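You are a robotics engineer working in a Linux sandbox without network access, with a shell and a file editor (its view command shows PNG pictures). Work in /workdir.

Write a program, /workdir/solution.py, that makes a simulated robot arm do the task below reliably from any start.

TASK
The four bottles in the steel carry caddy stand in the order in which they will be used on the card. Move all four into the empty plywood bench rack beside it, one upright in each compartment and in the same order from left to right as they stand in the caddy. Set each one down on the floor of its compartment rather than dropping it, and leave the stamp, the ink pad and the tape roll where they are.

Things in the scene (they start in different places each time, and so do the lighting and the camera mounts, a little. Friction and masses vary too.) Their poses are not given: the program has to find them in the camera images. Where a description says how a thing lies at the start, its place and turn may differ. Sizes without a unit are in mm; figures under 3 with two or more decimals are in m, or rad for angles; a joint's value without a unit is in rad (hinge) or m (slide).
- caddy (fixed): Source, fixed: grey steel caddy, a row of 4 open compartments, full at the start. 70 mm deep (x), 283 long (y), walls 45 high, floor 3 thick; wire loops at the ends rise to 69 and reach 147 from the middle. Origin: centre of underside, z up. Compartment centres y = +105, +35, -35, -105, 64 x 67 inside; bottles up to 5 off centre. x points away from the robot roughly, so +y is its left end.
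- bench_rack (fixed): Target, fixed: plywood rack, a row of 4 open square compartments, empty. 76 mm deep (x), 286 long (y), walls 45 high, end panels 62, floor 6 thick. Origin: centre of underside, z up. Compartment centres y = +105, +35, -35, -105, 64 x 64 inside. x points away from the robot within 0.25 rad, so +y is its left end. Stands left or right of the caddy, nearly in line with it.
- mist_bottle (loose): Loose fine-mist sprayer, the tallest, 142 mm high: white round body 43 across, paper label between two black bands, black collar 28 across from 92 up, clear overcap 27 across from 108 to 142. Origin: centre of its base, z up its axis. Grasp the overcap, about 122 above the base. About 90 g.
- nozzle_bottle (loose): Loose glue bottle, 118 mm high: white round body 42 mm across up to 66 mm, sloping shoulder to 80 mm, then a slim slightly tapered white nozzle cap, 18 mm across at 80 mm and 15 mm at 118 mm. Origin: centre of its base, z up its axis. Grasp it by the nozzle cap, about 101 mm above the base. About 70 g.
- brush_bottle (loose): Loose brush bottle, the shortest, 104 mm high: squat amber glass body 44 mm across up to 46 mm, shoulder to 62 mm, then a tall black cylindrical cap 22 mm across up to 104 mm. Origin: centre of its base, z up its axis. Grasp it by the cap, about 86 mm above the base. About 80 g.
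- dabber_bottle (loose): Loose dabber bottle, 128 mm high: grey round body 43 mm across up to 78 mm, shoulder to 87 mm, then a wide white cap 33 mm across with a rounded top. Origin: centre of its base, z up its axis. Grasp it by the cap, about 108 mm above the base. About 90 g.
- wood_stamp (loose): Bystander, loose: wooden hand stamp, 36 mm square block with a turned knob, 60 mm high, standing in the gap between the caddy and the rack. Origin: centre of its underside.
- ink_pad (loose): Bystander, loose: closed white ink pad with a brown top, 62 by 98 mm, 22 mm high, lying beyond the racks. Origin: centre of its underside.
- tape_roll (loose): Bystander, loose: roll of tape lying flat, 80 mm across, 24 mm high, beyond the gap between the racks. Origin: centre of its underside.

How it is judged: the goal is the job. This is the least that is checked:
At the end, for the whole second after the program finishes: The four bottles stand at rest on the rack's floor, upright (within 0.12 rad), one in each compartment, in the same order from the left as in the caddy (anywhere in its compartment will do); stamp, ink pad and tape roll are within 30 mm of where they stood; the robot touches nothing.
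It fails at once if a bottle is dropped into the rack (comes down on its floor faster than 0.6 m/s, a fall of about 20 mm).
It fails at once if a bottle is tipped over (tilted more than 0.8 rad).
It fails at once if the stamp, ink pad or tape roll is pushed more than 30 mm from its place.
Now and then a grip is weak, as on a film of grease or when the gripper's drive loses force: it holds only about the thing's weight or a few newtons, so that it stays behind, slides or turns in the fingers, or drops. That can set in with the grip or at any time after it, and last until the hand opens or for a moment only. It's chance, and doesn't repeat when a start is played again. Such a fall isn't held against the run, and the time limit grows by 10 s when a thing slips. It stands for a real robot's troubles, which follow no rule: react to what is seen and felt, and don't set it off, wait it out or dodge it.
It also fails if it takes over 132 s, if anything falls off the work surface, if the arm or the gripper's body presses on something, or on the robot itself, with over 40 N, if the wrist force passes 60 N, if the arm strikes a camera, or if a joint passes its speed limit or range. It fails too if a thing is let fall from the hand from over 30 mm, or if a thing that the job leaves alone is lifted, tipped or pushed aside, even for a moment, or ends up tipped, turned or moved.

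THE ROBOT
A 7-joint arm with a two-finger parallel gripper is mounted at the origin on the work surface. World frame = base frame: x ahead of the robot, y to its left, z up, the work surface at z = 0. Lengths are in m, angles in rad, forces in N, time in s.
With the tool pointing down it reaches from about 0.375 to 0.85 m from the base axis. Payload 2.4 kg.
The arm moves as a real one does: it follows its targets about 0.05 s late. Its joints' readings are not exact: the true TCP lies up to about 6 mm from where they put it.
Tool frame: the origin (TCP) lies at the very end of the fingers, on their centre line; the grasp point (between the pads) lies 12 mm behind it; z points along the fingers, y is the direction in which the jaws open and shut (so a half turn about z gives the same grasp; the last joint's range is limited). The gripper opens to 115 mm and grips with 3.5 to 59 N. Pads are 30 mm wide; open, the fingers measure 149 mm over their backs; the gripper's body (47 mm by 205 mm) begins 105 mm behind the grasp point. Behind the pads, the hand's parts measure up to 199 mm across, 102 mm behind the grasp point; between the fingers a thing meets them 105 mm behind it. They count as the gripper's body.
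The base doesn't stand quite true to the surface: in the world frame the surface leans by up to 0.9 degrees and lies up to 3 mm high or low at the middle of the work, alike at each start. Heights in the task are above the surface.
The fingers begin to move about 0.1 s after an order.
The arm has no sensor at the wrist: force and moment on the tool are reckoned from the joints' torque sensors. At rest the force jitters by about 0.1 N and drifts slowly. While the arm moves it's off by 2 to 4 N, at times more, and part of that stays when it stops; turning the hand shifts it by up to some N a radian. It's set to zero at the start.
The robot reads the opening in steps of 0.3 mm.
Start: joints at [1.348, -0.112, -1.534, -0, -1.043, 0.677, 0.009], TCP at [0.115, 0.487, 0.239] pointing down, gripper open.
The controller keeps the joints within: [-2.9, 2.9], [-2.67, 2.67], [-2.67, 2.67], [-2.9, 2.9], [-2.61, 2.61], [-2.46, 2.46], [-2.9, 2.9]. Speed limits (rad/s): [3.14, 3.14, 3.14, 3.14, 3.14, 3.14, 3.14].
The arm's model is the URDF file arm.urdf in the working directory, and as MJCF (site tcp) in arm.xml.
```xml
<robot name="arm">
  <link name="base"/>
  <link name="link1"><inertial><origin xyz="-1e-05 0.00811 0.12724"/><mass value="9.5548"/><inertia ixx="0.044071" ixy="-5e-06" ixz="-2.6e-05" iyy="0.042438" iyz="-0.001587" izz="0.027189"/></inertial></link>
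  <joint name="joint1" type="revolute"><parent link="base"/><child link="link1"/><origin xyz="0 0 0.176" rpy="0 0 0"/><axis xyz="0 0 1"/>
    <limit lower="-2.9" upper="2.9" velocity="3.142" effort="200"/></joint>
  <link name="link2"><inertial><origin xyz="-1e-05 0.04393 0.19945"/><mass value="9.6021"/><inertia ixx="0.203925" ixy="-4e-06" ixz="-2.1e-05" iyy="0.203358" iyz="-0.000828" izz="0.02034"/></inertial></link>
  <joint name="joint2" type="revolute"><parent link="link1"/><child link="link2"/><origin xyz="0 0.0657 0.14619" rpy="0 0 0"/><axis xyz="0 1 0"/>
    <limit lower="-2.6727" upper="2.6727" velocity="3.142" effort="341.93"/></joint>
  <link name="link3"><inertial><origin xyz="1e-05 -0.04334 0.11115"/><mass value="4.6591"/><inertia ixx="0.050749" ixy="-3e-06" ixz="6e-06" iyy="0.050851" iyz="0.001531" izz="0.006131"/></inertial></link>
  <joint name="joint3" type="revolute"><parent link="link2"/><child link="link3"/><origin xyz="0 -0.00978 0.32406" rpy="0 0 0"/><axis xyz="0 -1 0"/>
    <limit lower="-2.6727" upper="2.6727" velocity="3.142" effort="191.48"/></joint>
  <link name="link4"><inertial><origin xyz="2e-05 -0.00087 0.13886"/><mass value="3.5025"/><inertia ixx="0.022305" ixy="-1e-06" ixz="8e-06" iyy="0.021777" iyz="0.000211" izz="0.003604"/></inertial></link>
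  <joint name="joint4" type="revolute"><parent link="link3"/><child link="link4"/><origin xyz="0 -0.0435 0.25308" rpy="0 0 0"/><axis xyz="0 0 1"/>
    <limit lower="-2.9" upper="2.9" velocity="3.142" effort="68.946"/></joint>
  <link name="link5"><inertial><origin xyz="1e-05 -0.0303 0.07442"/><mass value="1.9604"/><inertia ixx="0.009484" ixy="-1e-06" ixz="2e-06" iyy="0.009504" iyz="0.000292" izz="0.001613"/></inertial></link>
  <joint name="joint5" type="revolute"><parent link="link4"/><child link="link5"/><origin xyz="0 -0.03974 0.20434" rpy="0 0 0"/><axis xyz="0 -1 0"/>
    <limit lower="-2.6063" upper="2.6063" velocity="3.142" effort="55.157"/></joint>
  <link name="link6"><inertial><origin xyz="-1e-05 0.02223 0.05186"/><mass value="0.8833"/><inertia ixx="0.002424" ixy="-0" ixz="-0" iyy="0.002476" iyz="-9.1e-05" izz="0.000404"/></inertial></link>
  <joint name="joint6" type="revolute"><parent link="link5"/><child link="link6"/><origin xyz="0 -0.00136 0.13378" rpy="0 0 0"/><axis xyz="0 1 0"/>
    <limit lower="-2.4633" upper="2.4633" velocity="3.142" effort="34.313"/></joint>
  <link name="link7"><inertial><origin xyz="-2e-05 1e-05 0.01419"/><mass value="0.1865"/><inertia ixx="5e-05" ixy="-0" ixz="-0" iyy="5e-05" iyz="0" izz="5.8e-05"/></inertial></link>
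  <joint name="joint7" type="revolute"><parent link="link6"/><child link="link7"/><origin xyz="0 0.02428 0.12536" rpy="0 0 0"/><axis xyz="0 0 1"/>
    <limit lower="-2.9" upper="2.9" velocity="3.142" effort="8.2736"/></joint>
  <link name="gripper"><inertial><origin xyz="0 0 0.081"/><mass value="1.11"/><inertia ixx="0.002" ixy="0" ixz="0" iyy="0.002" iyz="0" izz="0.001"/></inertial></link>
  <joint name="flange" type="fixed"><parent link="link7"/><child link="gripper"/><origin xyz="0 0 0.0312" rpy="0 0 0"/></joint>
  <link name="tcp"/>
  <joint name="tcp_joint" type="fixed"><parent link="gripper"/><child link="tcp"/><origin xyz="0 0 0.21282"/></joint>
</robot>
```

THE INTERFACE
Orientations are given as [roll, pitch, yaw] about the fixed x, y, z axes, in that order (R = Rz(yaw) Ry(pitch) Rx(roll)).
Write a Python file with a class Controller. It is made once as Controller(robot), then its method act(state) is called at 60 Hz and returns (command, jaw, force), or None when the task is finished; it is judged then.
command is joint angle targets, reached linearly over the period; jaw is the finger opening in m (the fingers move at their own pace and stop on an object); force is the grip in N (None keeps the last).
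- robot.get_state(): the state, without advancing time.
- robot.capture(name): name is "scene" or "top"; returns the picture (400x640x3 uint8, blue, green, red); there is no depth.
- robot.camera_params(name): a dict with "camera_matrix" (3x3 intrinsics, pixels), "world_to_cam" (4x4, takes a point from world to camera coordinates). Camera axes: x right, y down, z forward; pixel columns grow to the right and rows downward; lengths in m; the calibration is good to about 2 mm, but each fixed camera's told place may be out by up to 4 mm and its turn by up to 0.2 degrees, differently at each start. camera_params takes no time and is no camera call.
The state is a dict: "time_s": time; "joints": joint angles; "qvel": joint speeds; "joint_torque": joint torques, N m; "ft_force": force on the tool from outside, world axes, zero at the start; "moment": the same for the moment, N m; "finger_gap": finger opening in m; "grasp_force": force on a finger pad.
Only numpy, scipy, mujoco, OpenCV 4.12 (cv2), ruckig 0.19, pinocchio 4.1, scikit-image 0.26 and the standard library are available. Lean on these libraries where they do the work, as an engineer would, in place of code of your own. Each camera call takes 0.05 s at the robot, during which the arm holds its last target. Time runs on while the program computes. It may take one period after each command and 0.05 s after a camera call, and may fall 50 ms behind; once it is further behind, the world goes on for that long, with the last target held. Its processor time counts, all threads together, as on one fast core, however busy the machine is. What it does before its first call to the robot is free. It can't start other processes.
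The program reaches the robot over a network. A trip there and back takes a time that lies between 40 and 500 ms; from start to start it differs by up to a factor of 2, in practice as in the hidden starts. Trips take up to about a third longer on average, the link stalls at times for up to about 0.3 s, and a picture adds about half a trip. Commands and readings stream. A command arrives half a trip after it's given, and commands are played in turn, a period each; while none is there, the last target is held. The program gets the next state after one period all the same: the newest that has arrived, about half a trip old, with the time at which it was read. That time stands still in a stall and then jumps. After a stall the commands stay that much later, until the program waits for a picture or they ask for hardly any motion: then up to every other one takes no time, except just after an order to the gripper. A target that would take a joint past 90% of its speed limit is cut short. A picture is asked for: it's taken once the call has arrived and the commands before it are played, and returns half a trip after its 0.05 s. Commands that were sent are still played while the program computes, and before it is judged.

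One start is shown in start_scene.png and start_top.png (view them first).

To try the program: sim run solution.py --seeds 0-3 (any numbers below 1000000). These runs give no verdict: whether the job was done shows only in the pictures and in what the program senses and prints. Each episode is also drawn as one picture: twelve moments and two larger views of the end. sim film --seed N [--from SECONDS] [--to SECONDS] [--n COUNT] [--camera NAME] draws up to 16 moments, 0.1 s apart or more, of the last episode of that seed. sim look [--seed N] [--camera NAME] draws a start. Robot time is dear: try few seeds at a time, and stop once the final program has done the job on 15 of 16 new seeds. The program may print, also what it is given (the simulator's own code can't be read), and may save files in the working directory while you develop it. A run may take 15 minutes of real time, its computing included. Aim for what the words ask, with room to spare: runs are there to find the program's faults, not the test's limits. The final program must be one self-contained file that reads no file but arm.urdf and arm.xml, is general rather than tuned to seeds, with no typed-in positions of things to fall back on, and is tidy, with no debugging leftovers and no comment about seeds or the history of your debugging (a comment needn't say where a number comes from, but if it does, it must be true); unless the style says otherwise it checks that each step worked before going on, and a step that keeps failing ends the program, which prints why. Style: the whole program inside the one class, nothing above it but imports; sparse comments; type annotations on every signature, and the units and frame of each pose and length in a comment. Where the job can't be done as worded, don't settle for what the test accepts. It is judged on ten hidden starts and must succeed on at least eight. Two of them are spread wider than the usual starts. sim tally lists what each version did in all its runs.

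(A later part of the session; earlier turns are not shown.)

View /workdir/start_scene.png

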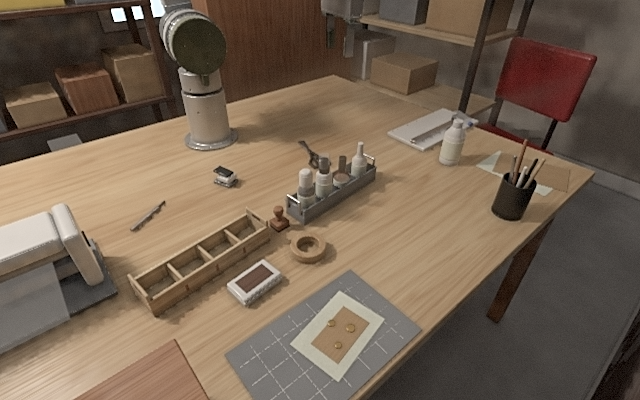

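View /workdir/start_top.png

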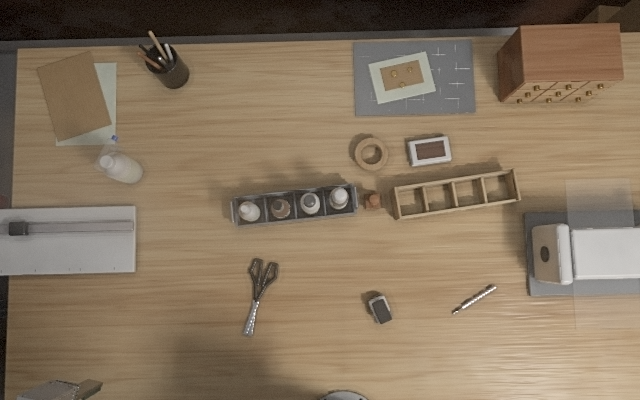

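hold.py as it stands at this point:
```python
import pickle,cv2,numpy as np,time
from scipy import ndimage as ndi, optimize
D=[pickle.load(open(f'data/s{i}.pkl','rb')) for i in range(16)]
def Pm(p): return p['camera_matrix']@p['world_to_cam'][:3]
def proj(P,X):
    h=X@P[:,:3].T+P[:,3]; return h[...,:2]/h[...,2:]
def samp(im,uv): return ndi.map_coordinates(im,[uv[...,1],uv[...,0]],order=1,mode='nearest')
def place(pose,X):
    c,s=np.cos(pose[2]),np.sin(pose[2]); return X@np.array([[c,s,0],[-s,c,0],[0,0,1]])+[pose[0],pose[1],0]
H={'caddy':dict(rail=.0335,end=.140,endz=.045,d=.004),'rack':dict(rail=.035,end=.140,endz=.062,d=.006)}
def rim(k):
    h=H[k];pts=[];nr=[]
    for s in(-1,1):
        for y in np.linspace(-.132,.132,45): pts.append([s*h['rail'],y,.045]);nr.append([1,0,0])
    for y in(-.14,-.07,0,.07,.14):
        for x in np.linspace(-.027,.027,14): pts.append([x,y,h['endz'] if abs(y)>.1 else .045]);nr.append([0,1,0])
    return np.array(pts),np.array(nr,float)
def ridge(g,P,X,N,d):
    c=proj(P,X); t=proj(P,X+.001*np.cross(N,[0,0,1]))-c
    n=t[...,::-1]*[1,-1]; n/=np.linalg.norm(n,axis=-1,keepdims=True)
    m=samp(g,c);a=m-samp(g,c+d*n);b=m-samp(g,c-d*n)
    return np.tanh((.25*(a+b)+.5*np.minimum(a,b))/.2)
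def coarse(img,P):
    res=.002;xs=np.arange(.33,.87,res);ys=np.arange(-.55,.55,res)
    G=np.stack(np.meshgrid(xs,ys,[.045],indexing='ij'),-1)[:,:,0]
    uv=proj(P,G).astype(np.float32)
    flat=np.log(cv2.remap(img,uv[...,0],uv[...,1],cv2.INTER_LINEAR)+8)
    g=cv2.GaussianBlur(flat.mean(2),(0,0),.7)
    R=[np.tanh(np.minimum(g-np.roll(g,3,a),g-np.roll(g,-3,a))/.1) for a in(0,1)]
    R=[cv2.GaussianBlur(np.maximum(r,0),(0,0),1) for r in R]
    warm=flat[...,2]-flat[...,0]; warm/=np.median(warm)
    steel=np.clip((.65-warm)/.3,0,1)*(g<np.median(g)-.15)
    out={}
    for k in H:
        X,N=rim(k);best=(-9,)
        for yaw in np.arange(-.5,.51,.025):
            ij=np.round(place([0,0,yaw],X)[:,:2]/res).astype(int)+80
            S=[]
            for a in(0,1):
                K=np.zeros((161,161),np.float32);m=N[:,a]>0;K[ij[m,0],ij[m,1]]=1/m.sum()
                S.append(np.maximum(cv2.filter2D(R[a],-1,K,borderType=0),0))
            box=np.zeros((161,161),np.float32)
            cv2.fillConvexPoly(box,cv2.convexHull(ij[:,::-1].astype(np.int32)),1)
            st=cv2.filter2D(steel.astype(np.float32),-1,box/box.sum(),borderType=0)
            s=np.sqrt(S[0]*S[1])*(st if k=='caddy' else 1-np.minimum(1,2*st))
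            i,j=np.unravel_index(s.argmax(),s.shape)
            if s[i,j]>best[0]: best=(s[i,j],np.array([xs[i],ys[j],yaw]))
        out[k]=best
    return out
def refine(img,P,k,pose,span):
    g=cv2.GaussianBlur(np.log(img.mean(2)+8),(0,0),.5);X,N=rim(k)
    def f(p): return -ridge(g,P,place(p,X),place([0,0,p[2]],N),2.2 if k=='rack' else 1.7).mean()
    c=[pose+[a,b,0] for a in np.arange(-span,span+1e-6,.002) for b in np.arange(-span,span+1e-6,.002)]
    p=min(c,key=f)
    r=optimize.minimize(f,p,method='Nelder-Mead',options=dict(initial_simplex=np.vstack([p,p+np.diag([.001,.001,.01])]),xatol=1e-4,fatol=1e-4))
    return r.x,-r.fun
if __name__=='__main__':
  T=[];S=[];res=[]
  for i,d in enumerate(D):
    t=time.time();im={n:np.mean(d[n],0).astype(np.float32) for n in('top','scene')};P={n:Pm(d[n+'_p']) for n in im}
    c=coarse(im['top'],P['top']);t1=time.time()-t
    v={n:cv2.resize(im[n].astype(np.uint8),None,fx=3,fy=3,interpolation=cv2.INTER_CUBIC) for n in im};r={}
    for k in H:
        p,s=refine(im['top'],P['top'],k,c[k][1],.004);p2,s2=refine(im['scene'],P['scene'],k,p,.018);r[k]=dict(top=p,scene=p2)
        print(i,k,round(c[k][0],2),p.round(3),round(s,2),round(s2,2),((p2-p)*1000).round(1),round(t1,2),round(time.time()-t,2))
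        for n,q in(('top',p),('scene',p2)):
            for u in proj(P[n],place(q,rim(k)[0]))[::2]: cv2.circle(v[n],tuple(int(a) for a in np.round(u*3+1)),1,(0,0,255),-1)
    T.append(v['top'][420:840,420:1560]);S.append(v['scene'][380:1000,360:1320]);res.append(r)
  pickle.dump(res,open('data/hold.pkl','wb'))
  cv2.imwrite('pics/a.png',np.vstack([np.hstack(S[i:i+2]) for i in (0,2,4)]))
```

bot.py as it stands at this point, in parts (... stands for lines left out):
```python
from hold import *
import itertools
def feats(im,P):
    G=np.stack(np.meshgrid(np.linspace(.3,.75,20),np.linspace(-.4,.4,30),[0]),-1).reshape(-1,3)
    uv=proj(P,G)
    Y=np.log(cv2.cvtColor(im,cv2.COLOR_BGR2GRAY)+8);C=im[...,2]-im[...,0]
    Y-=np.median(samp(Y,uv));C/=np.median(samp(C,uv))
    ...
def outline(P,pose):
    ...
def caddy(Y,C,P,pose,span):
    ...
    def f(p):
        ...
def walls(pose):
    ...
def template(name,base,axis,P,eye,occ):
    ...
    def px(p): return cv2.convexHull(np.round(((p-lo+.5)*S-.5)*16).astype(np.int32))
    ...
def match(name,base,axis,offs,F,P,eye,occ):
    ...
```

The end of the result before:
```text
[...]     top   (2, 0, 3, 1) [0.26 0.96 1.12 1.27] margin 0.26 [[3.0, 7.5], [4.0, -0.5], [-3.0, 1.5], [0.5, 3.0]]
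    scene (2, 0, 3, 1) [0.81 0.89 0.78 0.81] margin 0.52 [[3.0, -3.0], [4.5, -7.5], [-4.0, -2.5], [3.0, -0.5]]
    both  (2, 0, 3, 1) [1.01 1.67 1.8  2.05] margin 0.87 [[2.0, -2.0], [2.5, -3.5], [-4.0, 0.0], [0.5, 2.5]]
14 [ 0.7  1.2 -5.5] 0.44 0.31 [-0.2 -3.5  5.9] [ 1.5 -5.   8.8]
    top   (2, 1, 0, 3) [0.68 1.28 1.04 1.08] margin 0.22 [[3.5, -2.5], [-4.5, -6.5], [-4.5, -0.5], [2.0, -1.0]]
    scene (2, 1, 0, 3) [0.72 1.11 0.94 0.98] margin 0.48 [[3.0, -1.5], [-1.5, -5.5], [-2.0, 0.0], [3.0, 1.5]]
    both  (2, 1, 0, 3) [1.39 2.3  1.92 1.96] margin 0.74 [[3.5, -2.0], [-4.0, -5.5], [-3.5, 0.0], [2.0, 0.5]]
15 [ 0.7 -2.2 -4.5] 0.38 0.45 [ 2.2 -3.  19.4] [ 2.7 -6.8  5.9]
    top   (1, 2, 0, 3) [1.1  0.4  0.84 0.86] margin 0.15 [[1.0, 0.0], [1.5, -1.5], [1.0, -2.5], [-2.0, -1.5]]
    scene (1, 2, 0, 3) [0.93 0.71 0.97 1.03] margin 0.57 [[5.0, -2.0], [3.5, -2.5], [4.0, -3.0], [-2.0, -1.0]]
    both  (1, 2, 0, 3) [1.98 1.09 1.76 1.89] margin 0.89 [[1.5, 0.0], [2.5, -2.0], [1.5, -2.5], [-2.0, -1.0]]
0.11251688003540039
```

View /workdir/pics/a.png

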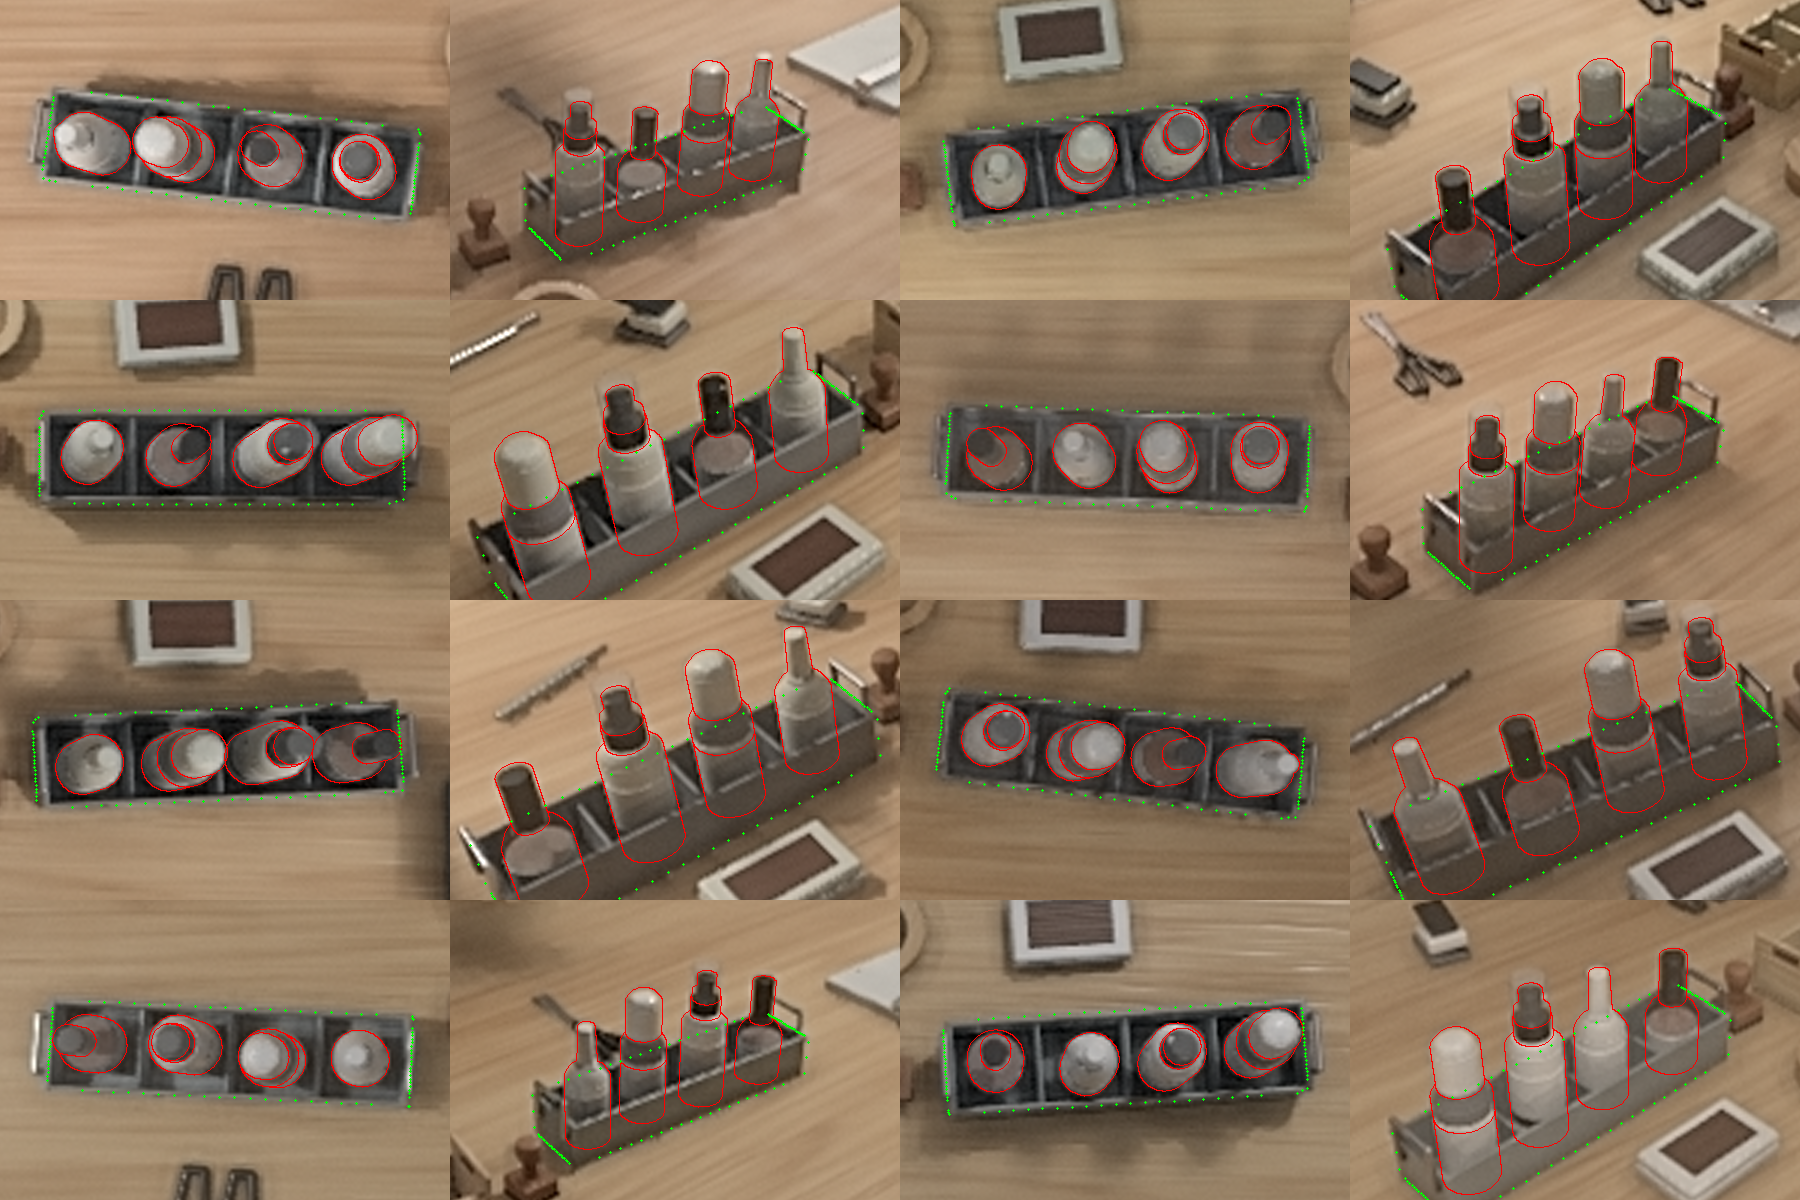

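```bash
cd /workdir; mkdir -p logs; cat > mk1.py <<'E'
h=open('hold.py').read().split("if __name__")[0].replace("D=[pickle","#")
b=open('bot.py').read().split("if __name__")[0].replace("from hold import *","")
open('exp1.py','w').write(h+b+'''
import mujoco
from scipy.spatial.transform import Rotation as Rot
class Controller:
    def __init__(s,robot):
        s.r=robot;s.m=mujoco.MjModel.from_xml_path('arm.xml');s.d=mujoco.MjData(s.m)
        s.st=robot.get_state();s.q=s.st['joints'].copy();s.q0=s.q.copy();s.jaw=.075;s.f=20;s.log=[];s.pics=[];s.tag='';s.g=s.run()
    def fk(s,q):
        s.d.qpos[:]=q;mujoco.mj_kinematics(s.m,s.d);return s.d.site_xpos[0].copy(),s.d.site_xmat[0].reshape(3,3).copy()
    def ik(s,p,R):
        q=s.q.copy();J=np.zeros((6,7))
        for i in range(3):
            a,Ra=s.fk(q);mujoco.mj_comPos(s.m,s.d);mujoco.mj_jacSite(s.m,s.d,J[:3],J[3:],0)
            Ji=J.T@np.linalg.inv(J@J.T+1e-6*np.eye(6));q+=Ji@np.r_[p-a,Rot.from_matrix(R@Ra.T).as_rotvec()]
            if i==0: q+=(np.eye(7)-Ji@J)@((s.q0-q)*[0,1,1,1,1,1,0])*.01
        s.q=q
    def move(s,p,R,T,lin=False,stop=None):
        a,Ra=s.fk(s.q);w=Rot.from_matrix(R@Ra.T).as_rotvec();n=int(T*60)
        for i in range(1,n+1):
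            t=i/n;u=t if lin else t**3*(10-15*t+6*t*t)
            s.ik(a+u*(p-a),Rot.from_rotvec(w*u).as_matrix()@Ra);yield
            if stop and stop(): return
    def wait(s,T):
        for i in range(int(T*60)): yield
    def snap(s,tag):
        s.pics.append((tag,s.st,{n:s.r.capture(n) for n in('top','scene')}))
    def run(s):
        s.snap('start');im={n:v.astype(np.float32) for n,v in s.pics[0][2].items()};s.cp=cp={n:s.r.camera_params(n) for n in im};P={n:Pm(cp[n]) for n in im}
        f={n:feats(im[n],P[n]) for n in im};eye={n:np.linalg.inv(cp[n]['world_to_cam'])[:3,3] for n in im}
        c=coarse(im['top'],P['top']);rack,_=refine(im['top'],P['top'],'rack',c['rack'][1],.004);r2,_=refine(im['scene'],P['scene'],'rack',rack,.018)
        cad,_=caddy(*f['top'][:2],P['top'],c['caddy'][1],.008);po=dict(top=cad,scene=cad+(r2-rack)*[1,1,0])
        g=np.arange(-9,9.1,.5)/1000;offs=np.stack(np.meshgrid(g,g,[0]),-1).reshape(-1,3);ys=(.105,.035,-.035,-.105)
        Sc={n:np.array([[match(b,place(po[n],np.array([0,y,.003])),np.array([0,0,1.]),offs,f[n][2],P[n],eye[n],walls(po[n])) for b in B] for y in ys]) for n in im}
        m=Sc['top'].max(2)+Sc['scene'].max(2);pr=max(itertools.permutations(range(4)),key=lambda q:m[range(4),q].sum())
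        s.info=dict(rack=rack,r2=r2,cad=cad,jobs=[])
        def RR(yaw):
            R=Rot.from_euler('xyz',[np.pi,0,yaw+np.pi/2]).as_matrix();R2=R@np.diag([-1,-1,1]);Ra=s.fk(s.q)[1]
            return max((R,R2),key=lambda r:np.trace(r@Ra.T))
        for k in (range(4) if rack[1]>cad[1] else range(3,-1,-1)):
            b=list(B)[pr[k]];gh=dict(mist=.122,nozzle=.101,brush=.086,dabber=.108)[b]-.012
            p=place(cad,np.array([0,ys[k],.003]))+offs[Sc['top'][k,pr[k]].argmax()];t=place(rack,np.array([0,ys[k],.006]));Z=np.array([0,0,1.])
            s.info['jobs'].append((b,p,t,gh));R=RR(cad[2]);R2=RR(rack[2]);s.tag='go'
            yield from s.move(np.r_[p[:2],.18],R,2.)
            yield from s.move(p+gh*Z,R,1.);yield from s.wait(.3);s.snap('pre');s.tag='close';s.jaw=0
            yield from s.wait(1.2);s.snap('grasp');s.tag='lift'
            yield from s.move(p+(gh+.085)*Z,R,1.);yield from s.wait(.3);s.snap('lift');s.tag='carry'
            yield from s.move(t+(gh+.082)*Z,R2,1.6);yield from s.wait(.3);s.snap('hover');s.tag='down'
            yield from s.move(t+(gh+.015)*Z,R2,1.2);yield from s.wait(.3);s.tag='touch';f0=s.st['ft_force'][2]
            yield from s.move(t+(gh-.015)*Z,R2,2.5,True,lambda:s.st['ft_force'][2]-f0>5)
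            s.tag='hold';yield from s.wait(.4);print(b,s.st['finger_gap'],s.fk(s.st['joints'])[0]-t-gh*Z,s.st['ft_force']);s.snap('down');s.tag='open';s.jaw=.075
            yield from s.wait(.8);s.tag='up'
            yield from s.move(np.r_[t[:2],.18],R2,1.)
        yield from s.move(np.array([.25,.42,.24]),R2,2.);yield from s.wait(.3);s.snap('end')
        pickle.dump((s.log,s.pics,s.cp,s.info),open('/workdir/logs/e%d.pkl'%time.time_ns(),'wb'))
    def act(s,st):
        s.st=st
        try: next(s.g)
        except StopIteration: return None
        s.log.append((s.tag,st,s.q.copy(),s.fk(s.q)[0],s.fk(st['joints'])[0]))
        return s.q,s.jaw,s.f
''')
E
python mk1.py; time sim run exp1.py --seeds 0-1; ls pics logs
```

```text
seed 0: ran (63.65 s, 1.57 s of it while the program computed)
  peaks (forces smoothed over 0.04 s; joint_speed as a share of its limit): {'wrist_N': 21.3, 'joint_speed': 0.42}
  printed:
    mist 0.027126 [ 0.00033356 -0.00042161 -0.00263912] [-3.62589562 -0.08334985  7.49365955]
    brush 0.021372 [ 0.00105629 -0.00115347 -0.00297541] [-5.07666389  1.85929206 20.77688034]
    dabber 0.03288 [ 0.00014497 -0.00038662 -0.00263444] [-3.13460588  0.92959113  9.00904931]
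    nozzle 0.015892 [ 0.00031615 -0.00033961 -0.00279729] [-3.5037661   1.02911235  9.61396631]
seed 1: ran (62.24 s, 1.77 s of it while the program computed)
  peaks (forces smoothed over 0.04 s; joint_speed as a share of its limit): {'wrist_N': 15.12, 'joint_speed': 0.55}
  printed:
    nozzle 0.015618 [0.00021582 0.00042538 0.00071494] [0.78635883 2.09697892 7.51173214]
    dabber 0.032605999999999996 [0.00022274 0.00062985 0.00074482] [-2.45328977  1.28500473 15.81546057]
    mist 0.026578 [0.00042103 0.0002842  0.00082432] [-1.15456843  0.94127573 10.81382908]
    brush 0.021372 [0.00038381 0.0003197  0.00078016] [-0.77968895  3.39375395  6.90389371]
seed 0 drawn, picture: /workdir/pics/film_19_0.png
seed 1 drawn, picture: /workdir/pics/film_19_1.png
2 run
logs:
e1799222055670252431.pkl
e1799222061646374180.pkl

pics:
a.png
film_19_0.png
film_19_1.png
look_1.png
sc0.png
sc1.png
top0.png
top1.png
z.png

real	2m2.270s
user	0m0.055s
sys	0m0.005s
```

View /workdir/pics/film_19_0.png

```bash
cd /workdir; python -c "import matplotlib; print(matplotlib.__version__)"; cat > v1.py <<'E'
from hold import *
import glob
rows=[]
for f in sorted(glob.glob('logs/e*.pkl')):
    log,pics,cp,info=pickle.load(open(f,'rb'));print(info['rack'],info['cad'],info['r2'])
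    for tag,n in (('lift','scene'),('hover','scene'),('hover','top')):
        row=[]
        for (b,p,t,gh),pc in zip(info['jobs'],[x for x in pics if x[0]==tag]):
            u,v=proj(Pm(cp[n]),(t if tag=='hover' else p)+[0,0,.15]).astype(int)
            row.append(cv2.resize(pc[2][n][v-55:v+55,u-75:u+75],None,fx=3,fy=3,interpolation=cv2.INTER_CUBIC))
        rows.append(np.hstack(row))
cv2.imwrite('pics/a.png',np.vstack(rows))
np.set_printoptions(precision=2,suppress=True,linewidth=200)
log=pickle.load(open(sorted(glob.glob('logs/e*.pkl'))[0],'rb'))[0]
for i,(tag,st,q,pc,pm) in enumerate(log[:760]):
    if i%(3 if tag in('close','touch','hold','open') else 10)==0: print(tag,round(st['time_s'],2),pc*1000,(pm-pc)*1000,st['ft_force'],round(st['finger_gap']*1000,1),round(st['grasp_force'],1))
E
python v1.py
```

View /workdir/pics/a.png

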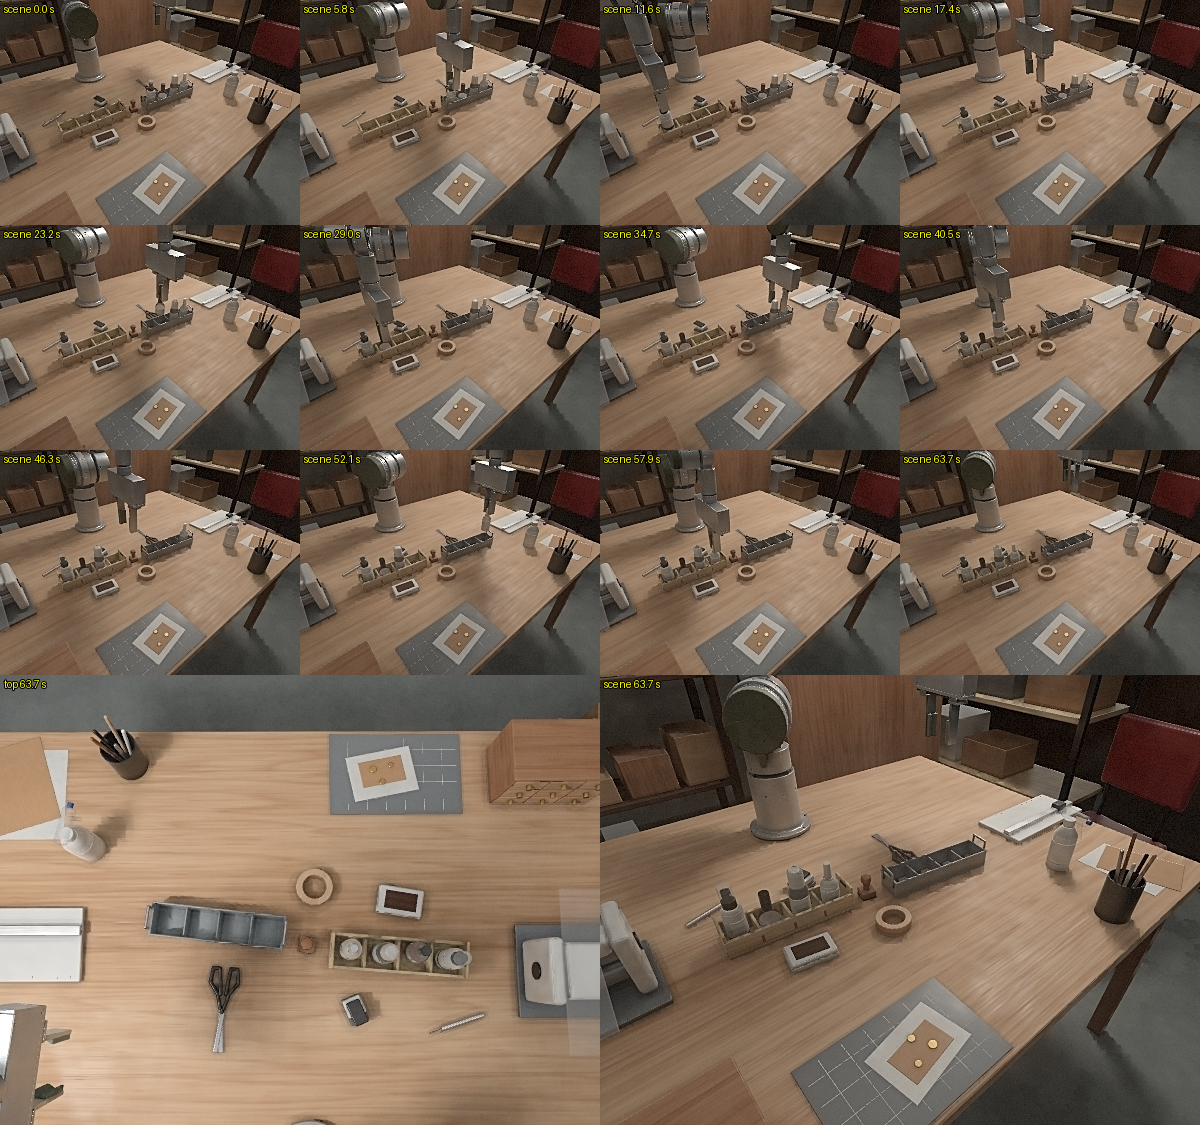

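```text
[0.50275858 0.29980603 0.0903655 ] [ 0.55716578 -0.07095832  0.10577766] [0.50845741 0.28571402 0.10663514]
[ 0.43632726 -0.18559731 -0.08126836] [ 0.50160279  0.19301205 -0.12059762] [ 0.42940018 -0.18942608 -0.07743748]
go 0.0 [113.46 480.89 230.05] [-0.  0.  0.] [0. 0. 0.] 115.4 0.0
go 2.05 [116.33 477.87 229.71] [-3.62 -0.64 -4.77] [ 0.54 -0.12 -1.27] 115.1 0.0
go 2.23 [130.84 462.62 228.02] [-13.99  12.9   -1.93] [0.22 3.63 0.12] 97.8 0.0
go 2.39 [161.73 430.16 224.42] [-26.87  26.18   0.83] [0.09 3.32 0.08] 78.1 0.0
go 2.56 [208.88 380.61 218.92] [-39.12  39.03   2.84] [-0.78  3.24 -0.48] 75.1 0.0
go 2.73 [268.57 317.89 211.96] [-48.09  48.7    4.81] [-1.83  1.82 -1.29] 75.1 0.0
go 2.89 [334.72 248.38 204.24] [-52.05  53.18   6.11] [-1.36  2.87 -0.2 ] 75.1 0.0
go 3.06 [400.14 179.64 196.61] [-52.57  49.83   7.05] [-0.4   2.52  1.92] 75.1 0.0
go 3.23 [457.75 119.1  189.89] [-46.51  42.16   3.28] [ 1.03  2.64 -0.75] 75.1 0.0
go 3.38 [501.85  72.76 184.75] [-40.17  35.42   1.83] [ 1.42  1.41 -0.66] 75.1 0.0
go 3.56 [529.34  43.87 181.54] [-22.78  16.1   -1.42] [ 0.78  1.8  -0.26] 75.1 0.0
go 3.73 [540.97  31.65 180.19] [-11.25   3.67  -3.33] [ 1.64  2.99 -1.29] 75.1 0.0
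go 3.88 [542.58  29.95 180.  ] [-3.19 -0.93 -2.29] [0.61 1.75 0.2 ] 75.1 0.0
go 4.04 [542.58  29.95 175.96] [-1.11 -0.12  3.69] [-0.43  2.5  -1.1 ] 75.1 0.0
go 4.22 [542.58  29.95 159.31] [ 2.05 -0.11 17.98] [1.04 1.6  0.63] 75.1 0.0
go 4.38 [542.58  29.95 133.25] [ 0.93  0.34 23.5 ] [0.77 2.9  0.23] 75.1 0.0
go 4.56 [542.58  29.95 108.35] [-0.67  0.21 17.4 ] [1.77 2.41 0.23] 75.1 0.0
go 4.72 [542.58  29.95  94.34] [-1.19  0.2   7.63] [ 1.17  2.16 -0.55] 75.1 0.0
go 4.89 [542.58  29.95  92.  ] [-0.77  0.22 -0.21] [1.48 0.89 1.52] 75.1 0.0
go 5.06 [542.58  29.95  92.  ] [ 0.31  0.25 -0.07] [1.29 1.07 0.98] 75.1 0.0
close 5.19 [542.58  29.95  92.  ] [ 0.22  0.01 -0.16] [1.45 1.98 1.73] 75.1 0.0
close 5.48 [542.58  29.95  92.  ] [ 0.06 -0.06 -0.24] [1.3  2.18 1.16] 75.1 0.0
close 5.54 [542.58  29.95  92.  ] [ 0.   -0.07 -0.33] [1.69 2.11 1.09] 75.1 0.0
close 5.58 [542.58  29.95  92.  ] [ 0.13 -0.06 -0.21] [0.93 1.75 1.36] 75.1 0.0
close 5.63 [542.58  29.95  92.  ] [ 0.23 -0.04 -0.14] [0.63 1.99 1.12] 72.3 0.0
close 5.68 [542.58  29.95  92.  ] [ 0.07 -0.07 -0.25] [0.43 2.24 1.  ] 67.4 0.0
close 5.74 [542.58  29.95  92.  ] [ 0.04 -0.08 -0.28] [0.33 1.86 1.  ] 60.6 0.0
close 5.78 [542.58  29.95  92.  ] [ 0.1  -0.04 -0.23] [0.48 1.74 1.01] 56.4 0.0
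close 5.83 [542.58  29.95  92.  ] [ 0.2  -0.06 -0.14] [0.65 1.34 0.87] 49.3 0.0
close 5.88 [542.58  29.95  92.  ] [ 0.09 -0.07 -0.25] [0.23 1.55 0.55] 43.3 0.0
close 5.93 [542.58  29.95  92.  ] [ 0.03 -0.06 -0.29] [0.24 1.71 0.62] 37.0 0.0
close 5.98 [542.58  29.95  92.  ] [ 0.14 -0.06 -0.21] [-0.58  1.46  0.7 ] 30.7 0.0
close 6.03 [542.58  29.95  92.  ] [ 0.17 -0.06 -0.17] [-0.37  1.4   0.87] 24.7 0.0
close 6.08 [542.58  29.95  92.  ] [-0.01 -0.06 -0.24] [-0.12  1.68  1.05] 19.5 0.1
close 6.13 [542.58  29.95  92.  ] [ 0.12 -0.06 -0.29] [ 0.33  1.92 -0.24] 15.6 19.9
close 6.18 [542.58  29.95  92.  ] [ 0.01 -0.07 -0.31] [-0.32  1.56 -0.39] 15.6 19.9
close 6.22 [542.58  29.95  92.  ] [-0.02 -0.08 -0.29] [-0.64  1.99 -0.33] 15.6 19.9
close 6.29 [542.58  29.95  92.  ] [ 0.07 -0.04 -0.29] [-0.91  2.48 -0.43] 15.6 19.9
close 6.33 [542.58  29.95  92.  ] [-0.02 -0.08 -0.3 ] [-1.21  2.63 -0.48] 15.6 19.9
close 6.38 [542.58  29.95  92.  ] [ 0.08 -0.05 -0.31] [-1.01  2.2  -0.59] 15.6 19.9
close 6.43 [542.58  29.95  92.  ] [ 0.02 -0.06 -0.28] [-0.85  2.62 -0.57] 15.6 19.9
close 6.48 [542.58  29.95  92.  ] [ 0.07 -0.06 -0.29] [-0.23  2.18 -0.94] 15.6 19.9
close 6.53 [542.58  29.95  92.  ] [ 0.03 -0.05 -0.3 ] [-0.21  2.24 -0.95] 15.6 19.9
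close 6.58 [542.58  29.95  92.  ] [ 0.01 -0.06 -0.3 ] [-0.08  2.61 -0.88] 15.6 19.9
lift 6.63 [542.58  29.95  92.  ] [ 0.06 -0.06 -0.29] [ 0.35  2.51 -0.84] 15.6 19.9
lift 7.08 [542.58  29.95  95.9 ] [ 0.06 -0.05 -4.19] [ 0.53  2.54 -0.62] 15.6 19.9
lift 7.24 [542.58  29.95 111.99] [ -2.19  -0.14 -18.03] [ 0.81  1.89 -3.63] 15.6 19.9
lift 7.41 [542.58  29.95 137.15] [ -0.18  -0.06 -19.98] [ 0.53  2.06 -1.57] 15.6 19.9
lift 7.58 [542.58  29.95 161.21] [  0.7    0.   -15.39] [ 1.3   1.59 -1.1 ] 15.6 19.9
lift 7.74 [542.58  29.95 174.74] [ 1.04 -0.   -6.5 ] [ 2.12  0.94 -0.45] 15.6 19.9
lift 7.91 [542.58  29.95 177.  ] [ 0.63 -0.03  0.13] [ 1.68  1.03 -2.29] 15.6 19.9
lift 8.07 [542.58  29.95 177.  ] [-0.25 -0.07 -0.03] [ 2.57  1.85 -1.03] 15.6 19.9
carry 8.5 [542.57  30.06 177.  ] [-0.15 -0.17  0.06] [ 1.78  1.49 -0.27] 15.6 19.9
carry 8.67 [541.59  37.47 177.  ] [ 0.75 -7.57 -0.02] [ 1.06  1.73 -0.43] 15.6 19.9
carry 8.83 [538.    64.71 177.  ] [  3.69 -24.54   0.53] [ 0.58 -1.01 -1.09] 15.6 19.9
carry 9.0 [531.46 114.4  177.  ] [  6.87 -39.28   2.33] [ 1.7  -1.09 -0.78] 15.6 19.9
carry 9.17 [522.71 180.87 177.  ] [  5.63 -50.22   2.32] [ 1.64  0.13 -1.76] 15.6 19.9
carry 9.33 [513.15 253.47 177.  ] [  5.37 -52.97   2.59] [ 1.87 -0.04 -1.32] 15.6 19.9
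carry 9.49 [504.4  319.93 177.  ] [  4.85 -50.22   2.27] [ 1.82  1.69 -1.29] 15.6 19.9
carry 9.67 [497.86 369.62 177.  ] [  2.4  -33.32   1.42] [ 2.02  1.18 -1.7 ] 15.6 19.9
carry 9.83 [494.27 396.87 177.  ] [  0.09 -16.83   0.62] [ 1.32  0.81 -1.25] 15.6 19.9
carry 10.01 [493.3  404.27 177.  ] [-0.71 -2.95  0.18] [ 1.95  1.13 -1.05] 15.6 19.9
carry 10.17 [493.28 404.38 177.  ] [-0.26 -0.9   0.25] [ 2.6  -0.01 -0.03] 15.6 19.9
carry 10.33 [493.28 404.38 177.  ] [-0.16 -0.65  0.28] [ 1.9   0.3  -1.05] 15.6 19.9
down 10.75 [493.28 404.38 175.92] [ 0.26 -0.44  1.11] [ 2.58  0.57 -0.88] 15.6 19.9
down 10.92 [493.28 404.38 169.05] [0.4  0.04 7.61] [ 2.63  1.09 -1.23] 15.6 19.9
down 11.08 [493.28 404.38 155.41] [ 1.64  1.35 13.59] [1.21 2.18 0.82] 15.6 19.9
down 11.25 [493.28 404.38 138.29] [ 0.03  0.01 13.44] [ 1.17  1.2  -0.65] 15.6 19.9
down 11.42 [493.28 404.38 122.71] [-0.3  -0.21 10.84] [ 1.9   0.99 -0.29] 15.6 19.9
down 11.58 [493.28 404.38 112.95] [-0.39 -0.3   5.77] [ 2.45  2.33 -0.56] 15.6 19.9
down 11.75 [493.28 404.38 110.05] [-0.28 -0.2   0.96] [ 1.53  2.36 -1.53] 15.6 19.9
down 11.92 [493.28 404.38 110.  ] [0.13 0.13 0.11] [ 0.98  0.63 -0.84] 15.6 19.9
down 12.08 [493.28 404.38 110.  ] [ 0.04  0.06 -0.05] [ 1.31 -0.1  -0.39] 15.6 19.9
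touch 12.12 [493.28 404.38 109.8 ] [0.12 0.13 0.29] [ 1.48  0.18 -0.37] 15.6 19.9
touch 12.17 [493.28 404.38 109.2 ] [0.19 0.18 0.97] [ 1.61  0.18 -0.72] 15.6 19.9
touch 12.22 [493.28 404.38 108.6 ] [0.14 0.16 1.5 ] [ 1.65  0.62 -0.61] 15.6 19.9
touch 12.27 [493.28 404.38 108.  ] [0.15 0.14 1.93] [ 1.16  0.59 -0.26] 15.6 19.9
touch 12.32 [493.28 404.38 107.4 ] [0.34 0.29 2.31] [1.14 0.41 0.39] 15.6 19.9
touch 12.37 [493.28 404.38 106.8 ] [0.42 0.37 2.28] [0.79 0.64 0.03] 15.6 19.9
touch 12.42 [493.28 404.38 106.2 ] [0.22 0.21 1.95] [0.91 0.97 0.86] 15.6 19.9
touch 12.47 [493.28 404.38 105.6 ] [-0.01  0.01  1.66] [1.13 1.6  1.67] 15.6 19.9
touch 12.52 [493.28 404.38 105.  ] [-0.09 -0.05  1.49] [0.74 2.03 2.06] 15.6 19.9
touch 12.57 [493.28 404.38 104.4 ] [-0.05  0.01  1.48] [1.07 2.23 1.87] 15.6 19.9
touch 12.62 [493.28 404.38 103.8 ] [0.01 0.04 1.51] [1.03 2.67 1.96] 15.6 19.9
touch 12.67 [493.28 404.38 103.2 ] [0.04 0.05 1.53] [0.66 3.03 2.33] 15.6 19.9
touch 12.71 [493.28 404.38 102.6 ] [0.02 0.03 1.62] [0.77 2.46 1.58] 15.6 19.9
touch 12.77 [493.28 404.38 102.  ] [0.01 0.05 1.5 ] [-0.31  2.29  1.39] 15.6 19.9
touch 12.82 [493.28 404.38 101.4 ] [0.01 0.02 1.48] [0.71 2.11 0.57] 15.6 19.9
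touch 12.87 [493.28 404.38 100.8 ] [-0.02  0.    1.47] [1.03 2.45 0.54] 15.6 19.9
touch 12.91 [493.28 404.38 100.2 ] [0.01 0.04 1.61] [ 1.67  1.81 -0.12] 15.6 19.9
touch 12.97 [493.28 404.38  99.6 ] [0.   0.03 1.48] [1.61 2.01 0.24] 15.6 19.9
touch 13.03 [493.28 404.38  99.  ] [0.01 0.02 1.39] [1.36 0.88 1.1 ] 15.6 19.9
touch 13.07 [493.28 404.38  98.4 ] [0.01 0.03 1.5 ] [1.62 1.37 0.91] 15.6 19.9
touch 13.12 [493.28 404.38  97.8 ] [0.01 0.01 1.49] [1.45 1.25 0.24] 15.6 19.9
touch 13.18 [493.28 404.38  97.2 ] [0.01 0.03 1.38] [0.71 0.86 0.52] 15.6 19.9
touch 13.22 [493.28 404.38  96.6 ] [-0.01  0.01  1.47] [0.63 1.14 1.12] 15.6 19.9
touch 13.28 [493.28 404.38  96.  ] [-0.01  0.03  1.38] [1.65 2.08 0.76] 15.6 19.9
touch 13.32 [493.28 404.38  95.4 ] [0.   0.02 1.38] [2.05 2.2  0.6 ] 15.6 19.9
touch 13.37 [493.28 404.38  94.8 ] [-0.02  0.    1.45] [2.22 1.56 1.06] 15.6 19.9
hold 13.42 [493.28 404.38  94.4 ] [-0.03  0.02  1.32] [1.21 1.29 6.39] 15.6 20.0
hold 13.47 [493.28 404.38  94.4 ] [0.18 0.24 1.4 ] [1.91 1.94 4.1 ] 15.6 19.9
hold 13.51 [493.28 404.38  94.4 ] [0.13 0.38 1.29] [0.4  2.23 8.78] 15.6 20.0
hold 13.57 [493.28 404.38  94.4 ] [0.24 0.42 1.32] [0.74 1.92 7.89] 15.6 20.0
hold 13.62 [493.28 404.38  94.4 ] [0.24 0.41 1.32] [0.54 1.87 7.54] 15.6 20.0
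hold 13.67 [493.28 404.38  94.4 ] [0.24 0.43 1.32] [0.75 1.93 7.94] 15.6 20.0
hold 13.72 [493.28 404.38  94.4 ] [0.23 0.44 1.32] [0.36 1.88 7.63] 15.6 20.0
hold 13.77 [493.28 404.38  94.4 ] [0.22 0.42 1.29] [0.74 2.1  7.53] 15.6 20.0
open 13.82 [493.28 404.38  94.4 ] [0.22 0.43 1.31] [0.79 2.1  7.51] 15.6 20.0
open 14.13 [493.28 404.38  94.4 ] [0.22 0.42 1.31] [0.49 2.2  7.31] 15.6 20.0
open 14.18 [493.28 404.38  94.4 ] [0.23 0.41 1.3 ] [0.83 2.04 7.49] 15.6 20.0
open 14.23 [493.28 404.38  94.4 ] [0.23 0.43 1.31] [0.76 2.2  7.37] 15.6 20.0
open 14.28 [493.28 404.38  94.4 ] [0.63 0.56 1.05] [0.54 2.2  1.04] 17.8 0.1
open 14.33 [493.28 404.38  94.4 ] [0.38 0.27 0.05] [0.95 1.53 0.88] 22.5 0.0
open 14.38 [493.28 404.38  94.4 ] [-0.2  -0.15 -0.61] [-0.32  1.43 -0.6 ] 28.2 0.0
open 14.44 [493.28 404.38  94.4 ] [-0.1   0.01 -0.68] [ 0.2   2.1  -0.76] 35.1 0.0
open 14.48 [493.28 404.38  94.4 ] [-0.06 -0.01 -0.56] [ 0.02  1.78 -0.7 ] 40.3 0.0
open 14.53 [493.28 404.38  94.4 ] [ 0.07  0.   -0.55] [ 0.58  2.04 -0.53] 46.6 0.0
open 14.58 [493.28 404.38  94.4 ] [-0.11 -0.05 -0.66] [ 0.75  2.21 -0.58] 52.6 0.0
open 14.63 [493.28 404.38  94.4 ] [-0.12 -0.02 -0.69] [ 1.04  2.47 -0.62] 58.9 0.0
open 14.68 [493.28 404.38  94.4 ] [-0.01 -0.03 -0.6 ] [ 1.09  2.59 -0.34] 65.2 0.0
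open 14.72 [493.28 404.38  94.4 ] [ 0.02 -0.02 -0.55] [ 1.24  2.35 -0.15] 70.1 0.0
open 14.78 [493.28 404.38  94.4 ] [-0.07 -0.02 -0.64] [ 1.13  2.23 -0.29] 73.7 0.0
open 14.84 [493.28 404.38  94.4 ] [-0.11 -0.06 -0.68] [ 1.22  2.56 -0.22] 74.5 0.0
up 15.02 [493.28 404.38  96.68] [-0.1  -0.02 -2.95] [ 0.95  1.87 -0.29] 75.1 0.0
up 15.18 [493.28 404.38 110.31] [ -0.27  -0.13 -16.39] [ 1.53  2.1  -0.7 ] 75.1 0.0
up 15.35 [493.28 404.38 134.53] [ -1.75  -1.39 -23.83] [ 2.11  0.91 -1.82] 75.1 0.0
up 15.52 [493.28 404.38 159.87] [  0.76   0.64 -17.14] [ 0.12  1.54 -2.26] 75.1 0.0
up 15.68 [493.28 404.38 176.07] [  3.17   2.56 -12.28] [2.99 3.81 0.57] 75.1 0.0
Traceback (most recent call last):
  File "<string>", line 1, in <module>
    import matplotlib; print(matplotlib.__version__)
    ^^^^^^^^^^^^^^^^^
ModuleNotFoundError: No module named 'matplotlib'
```

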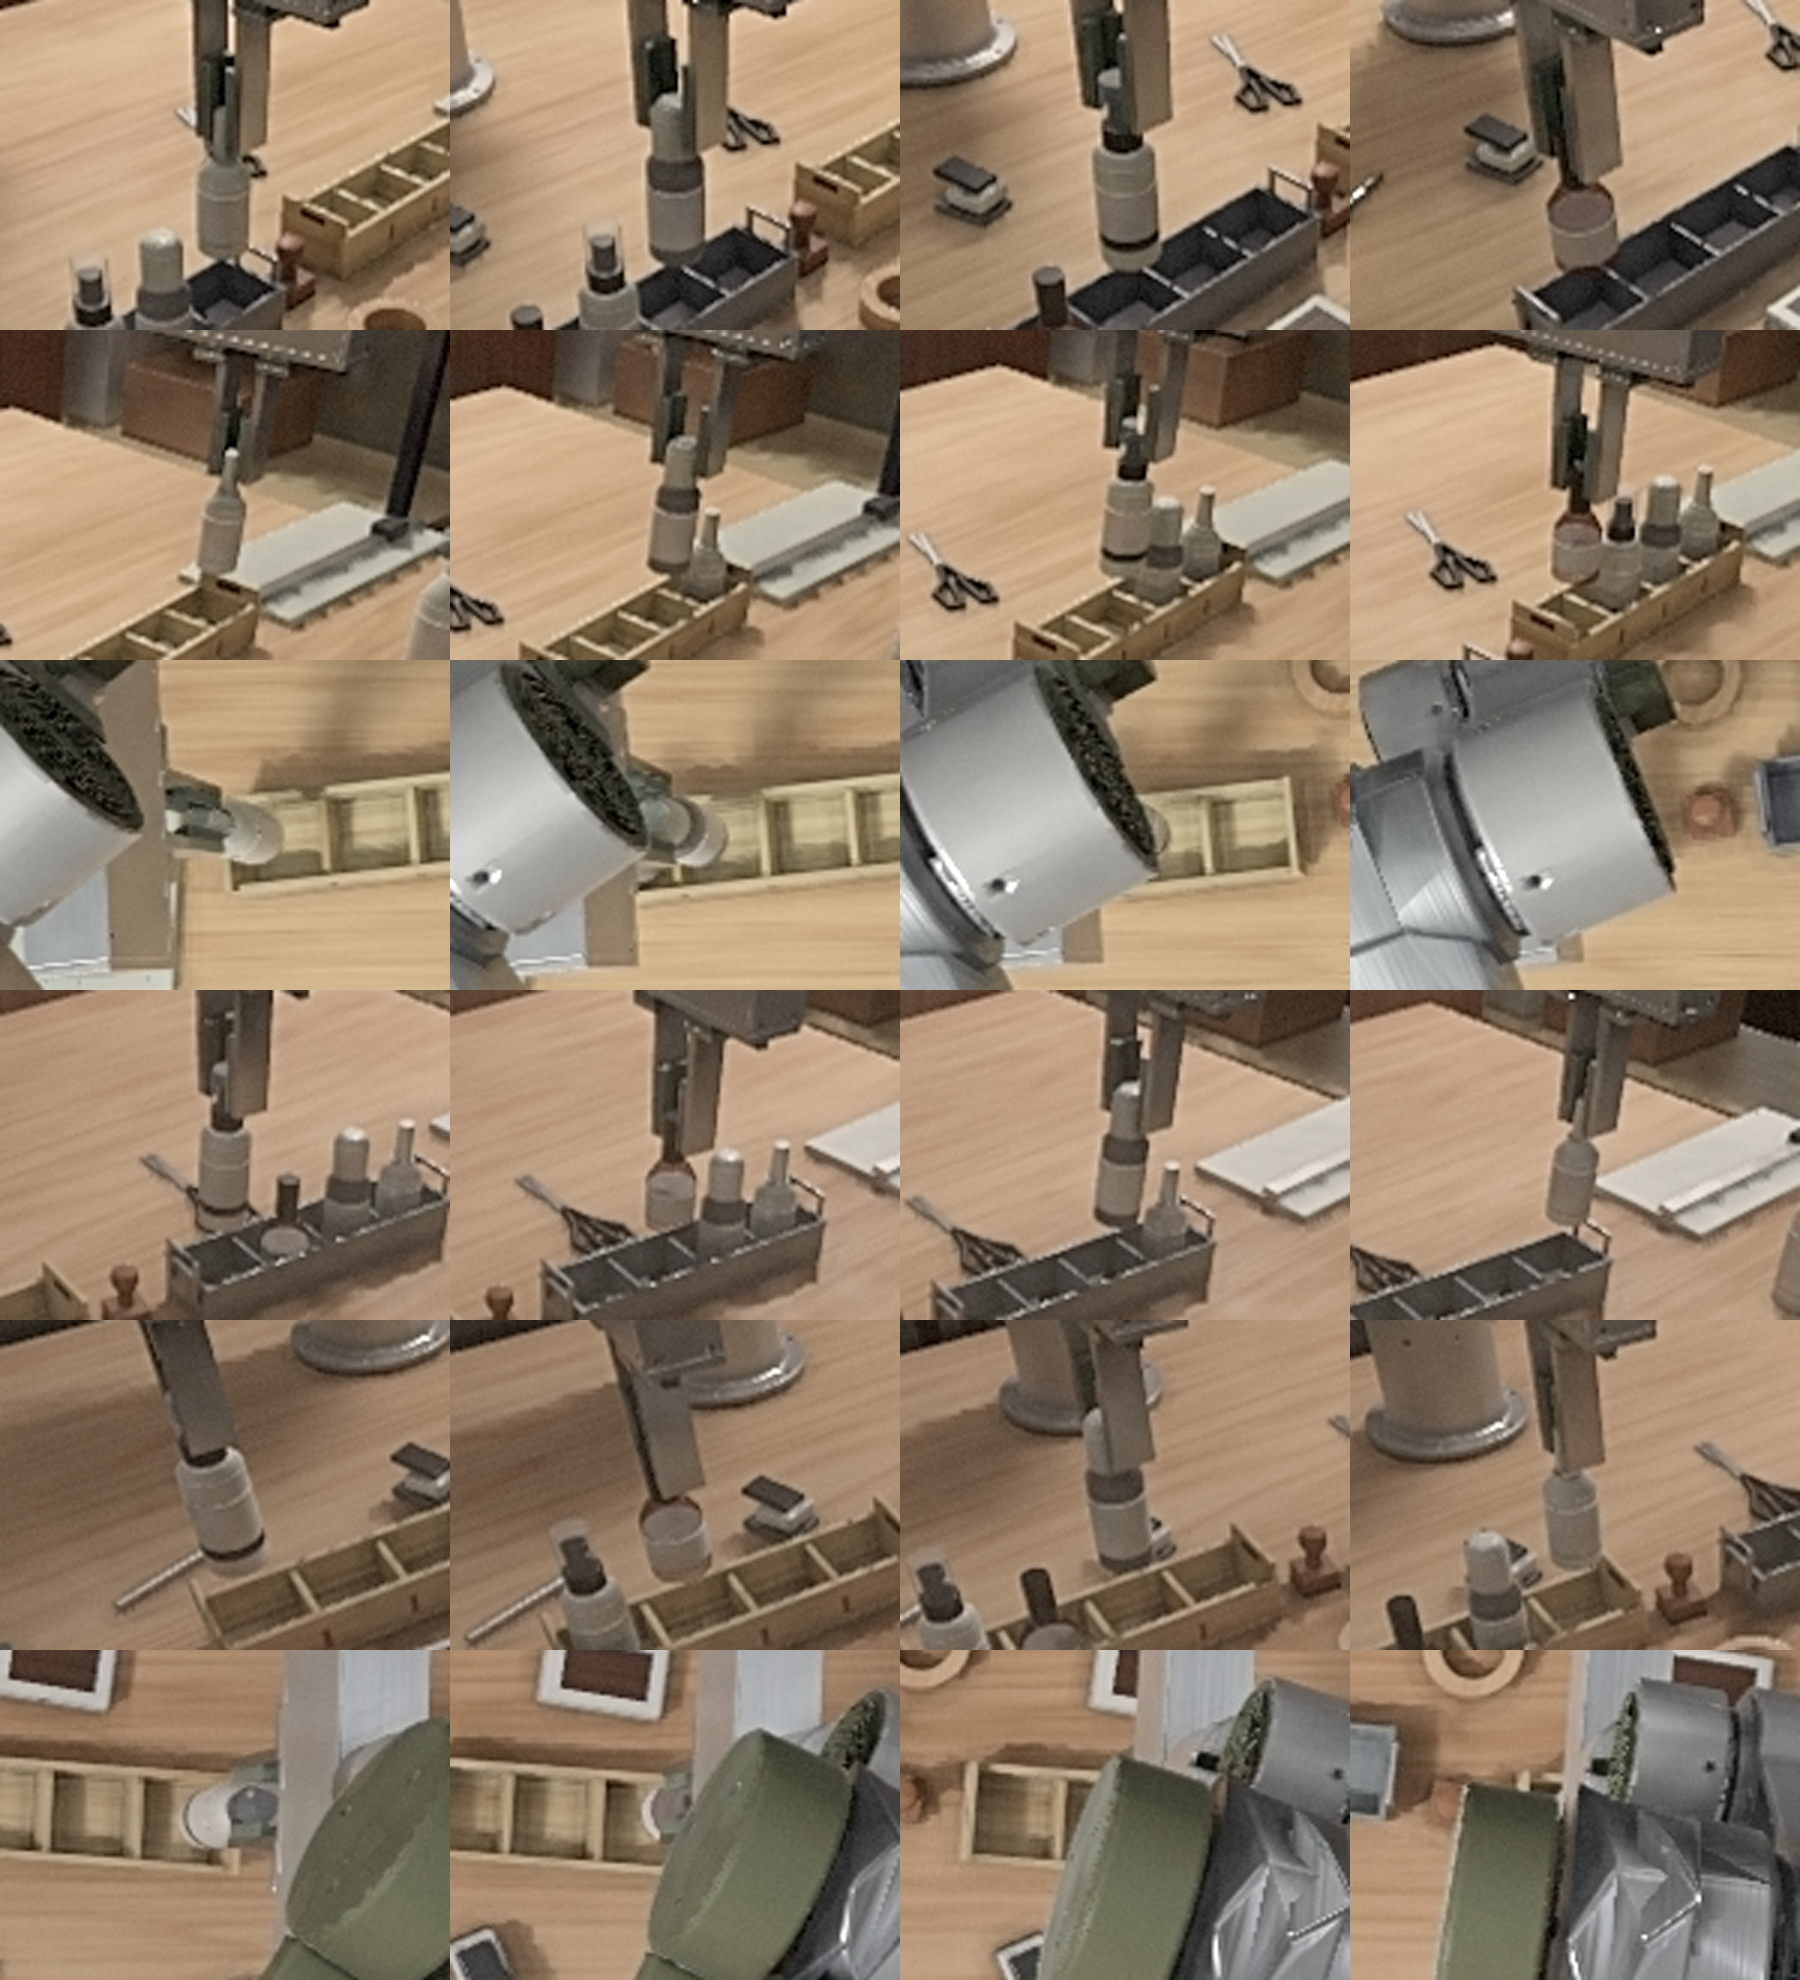

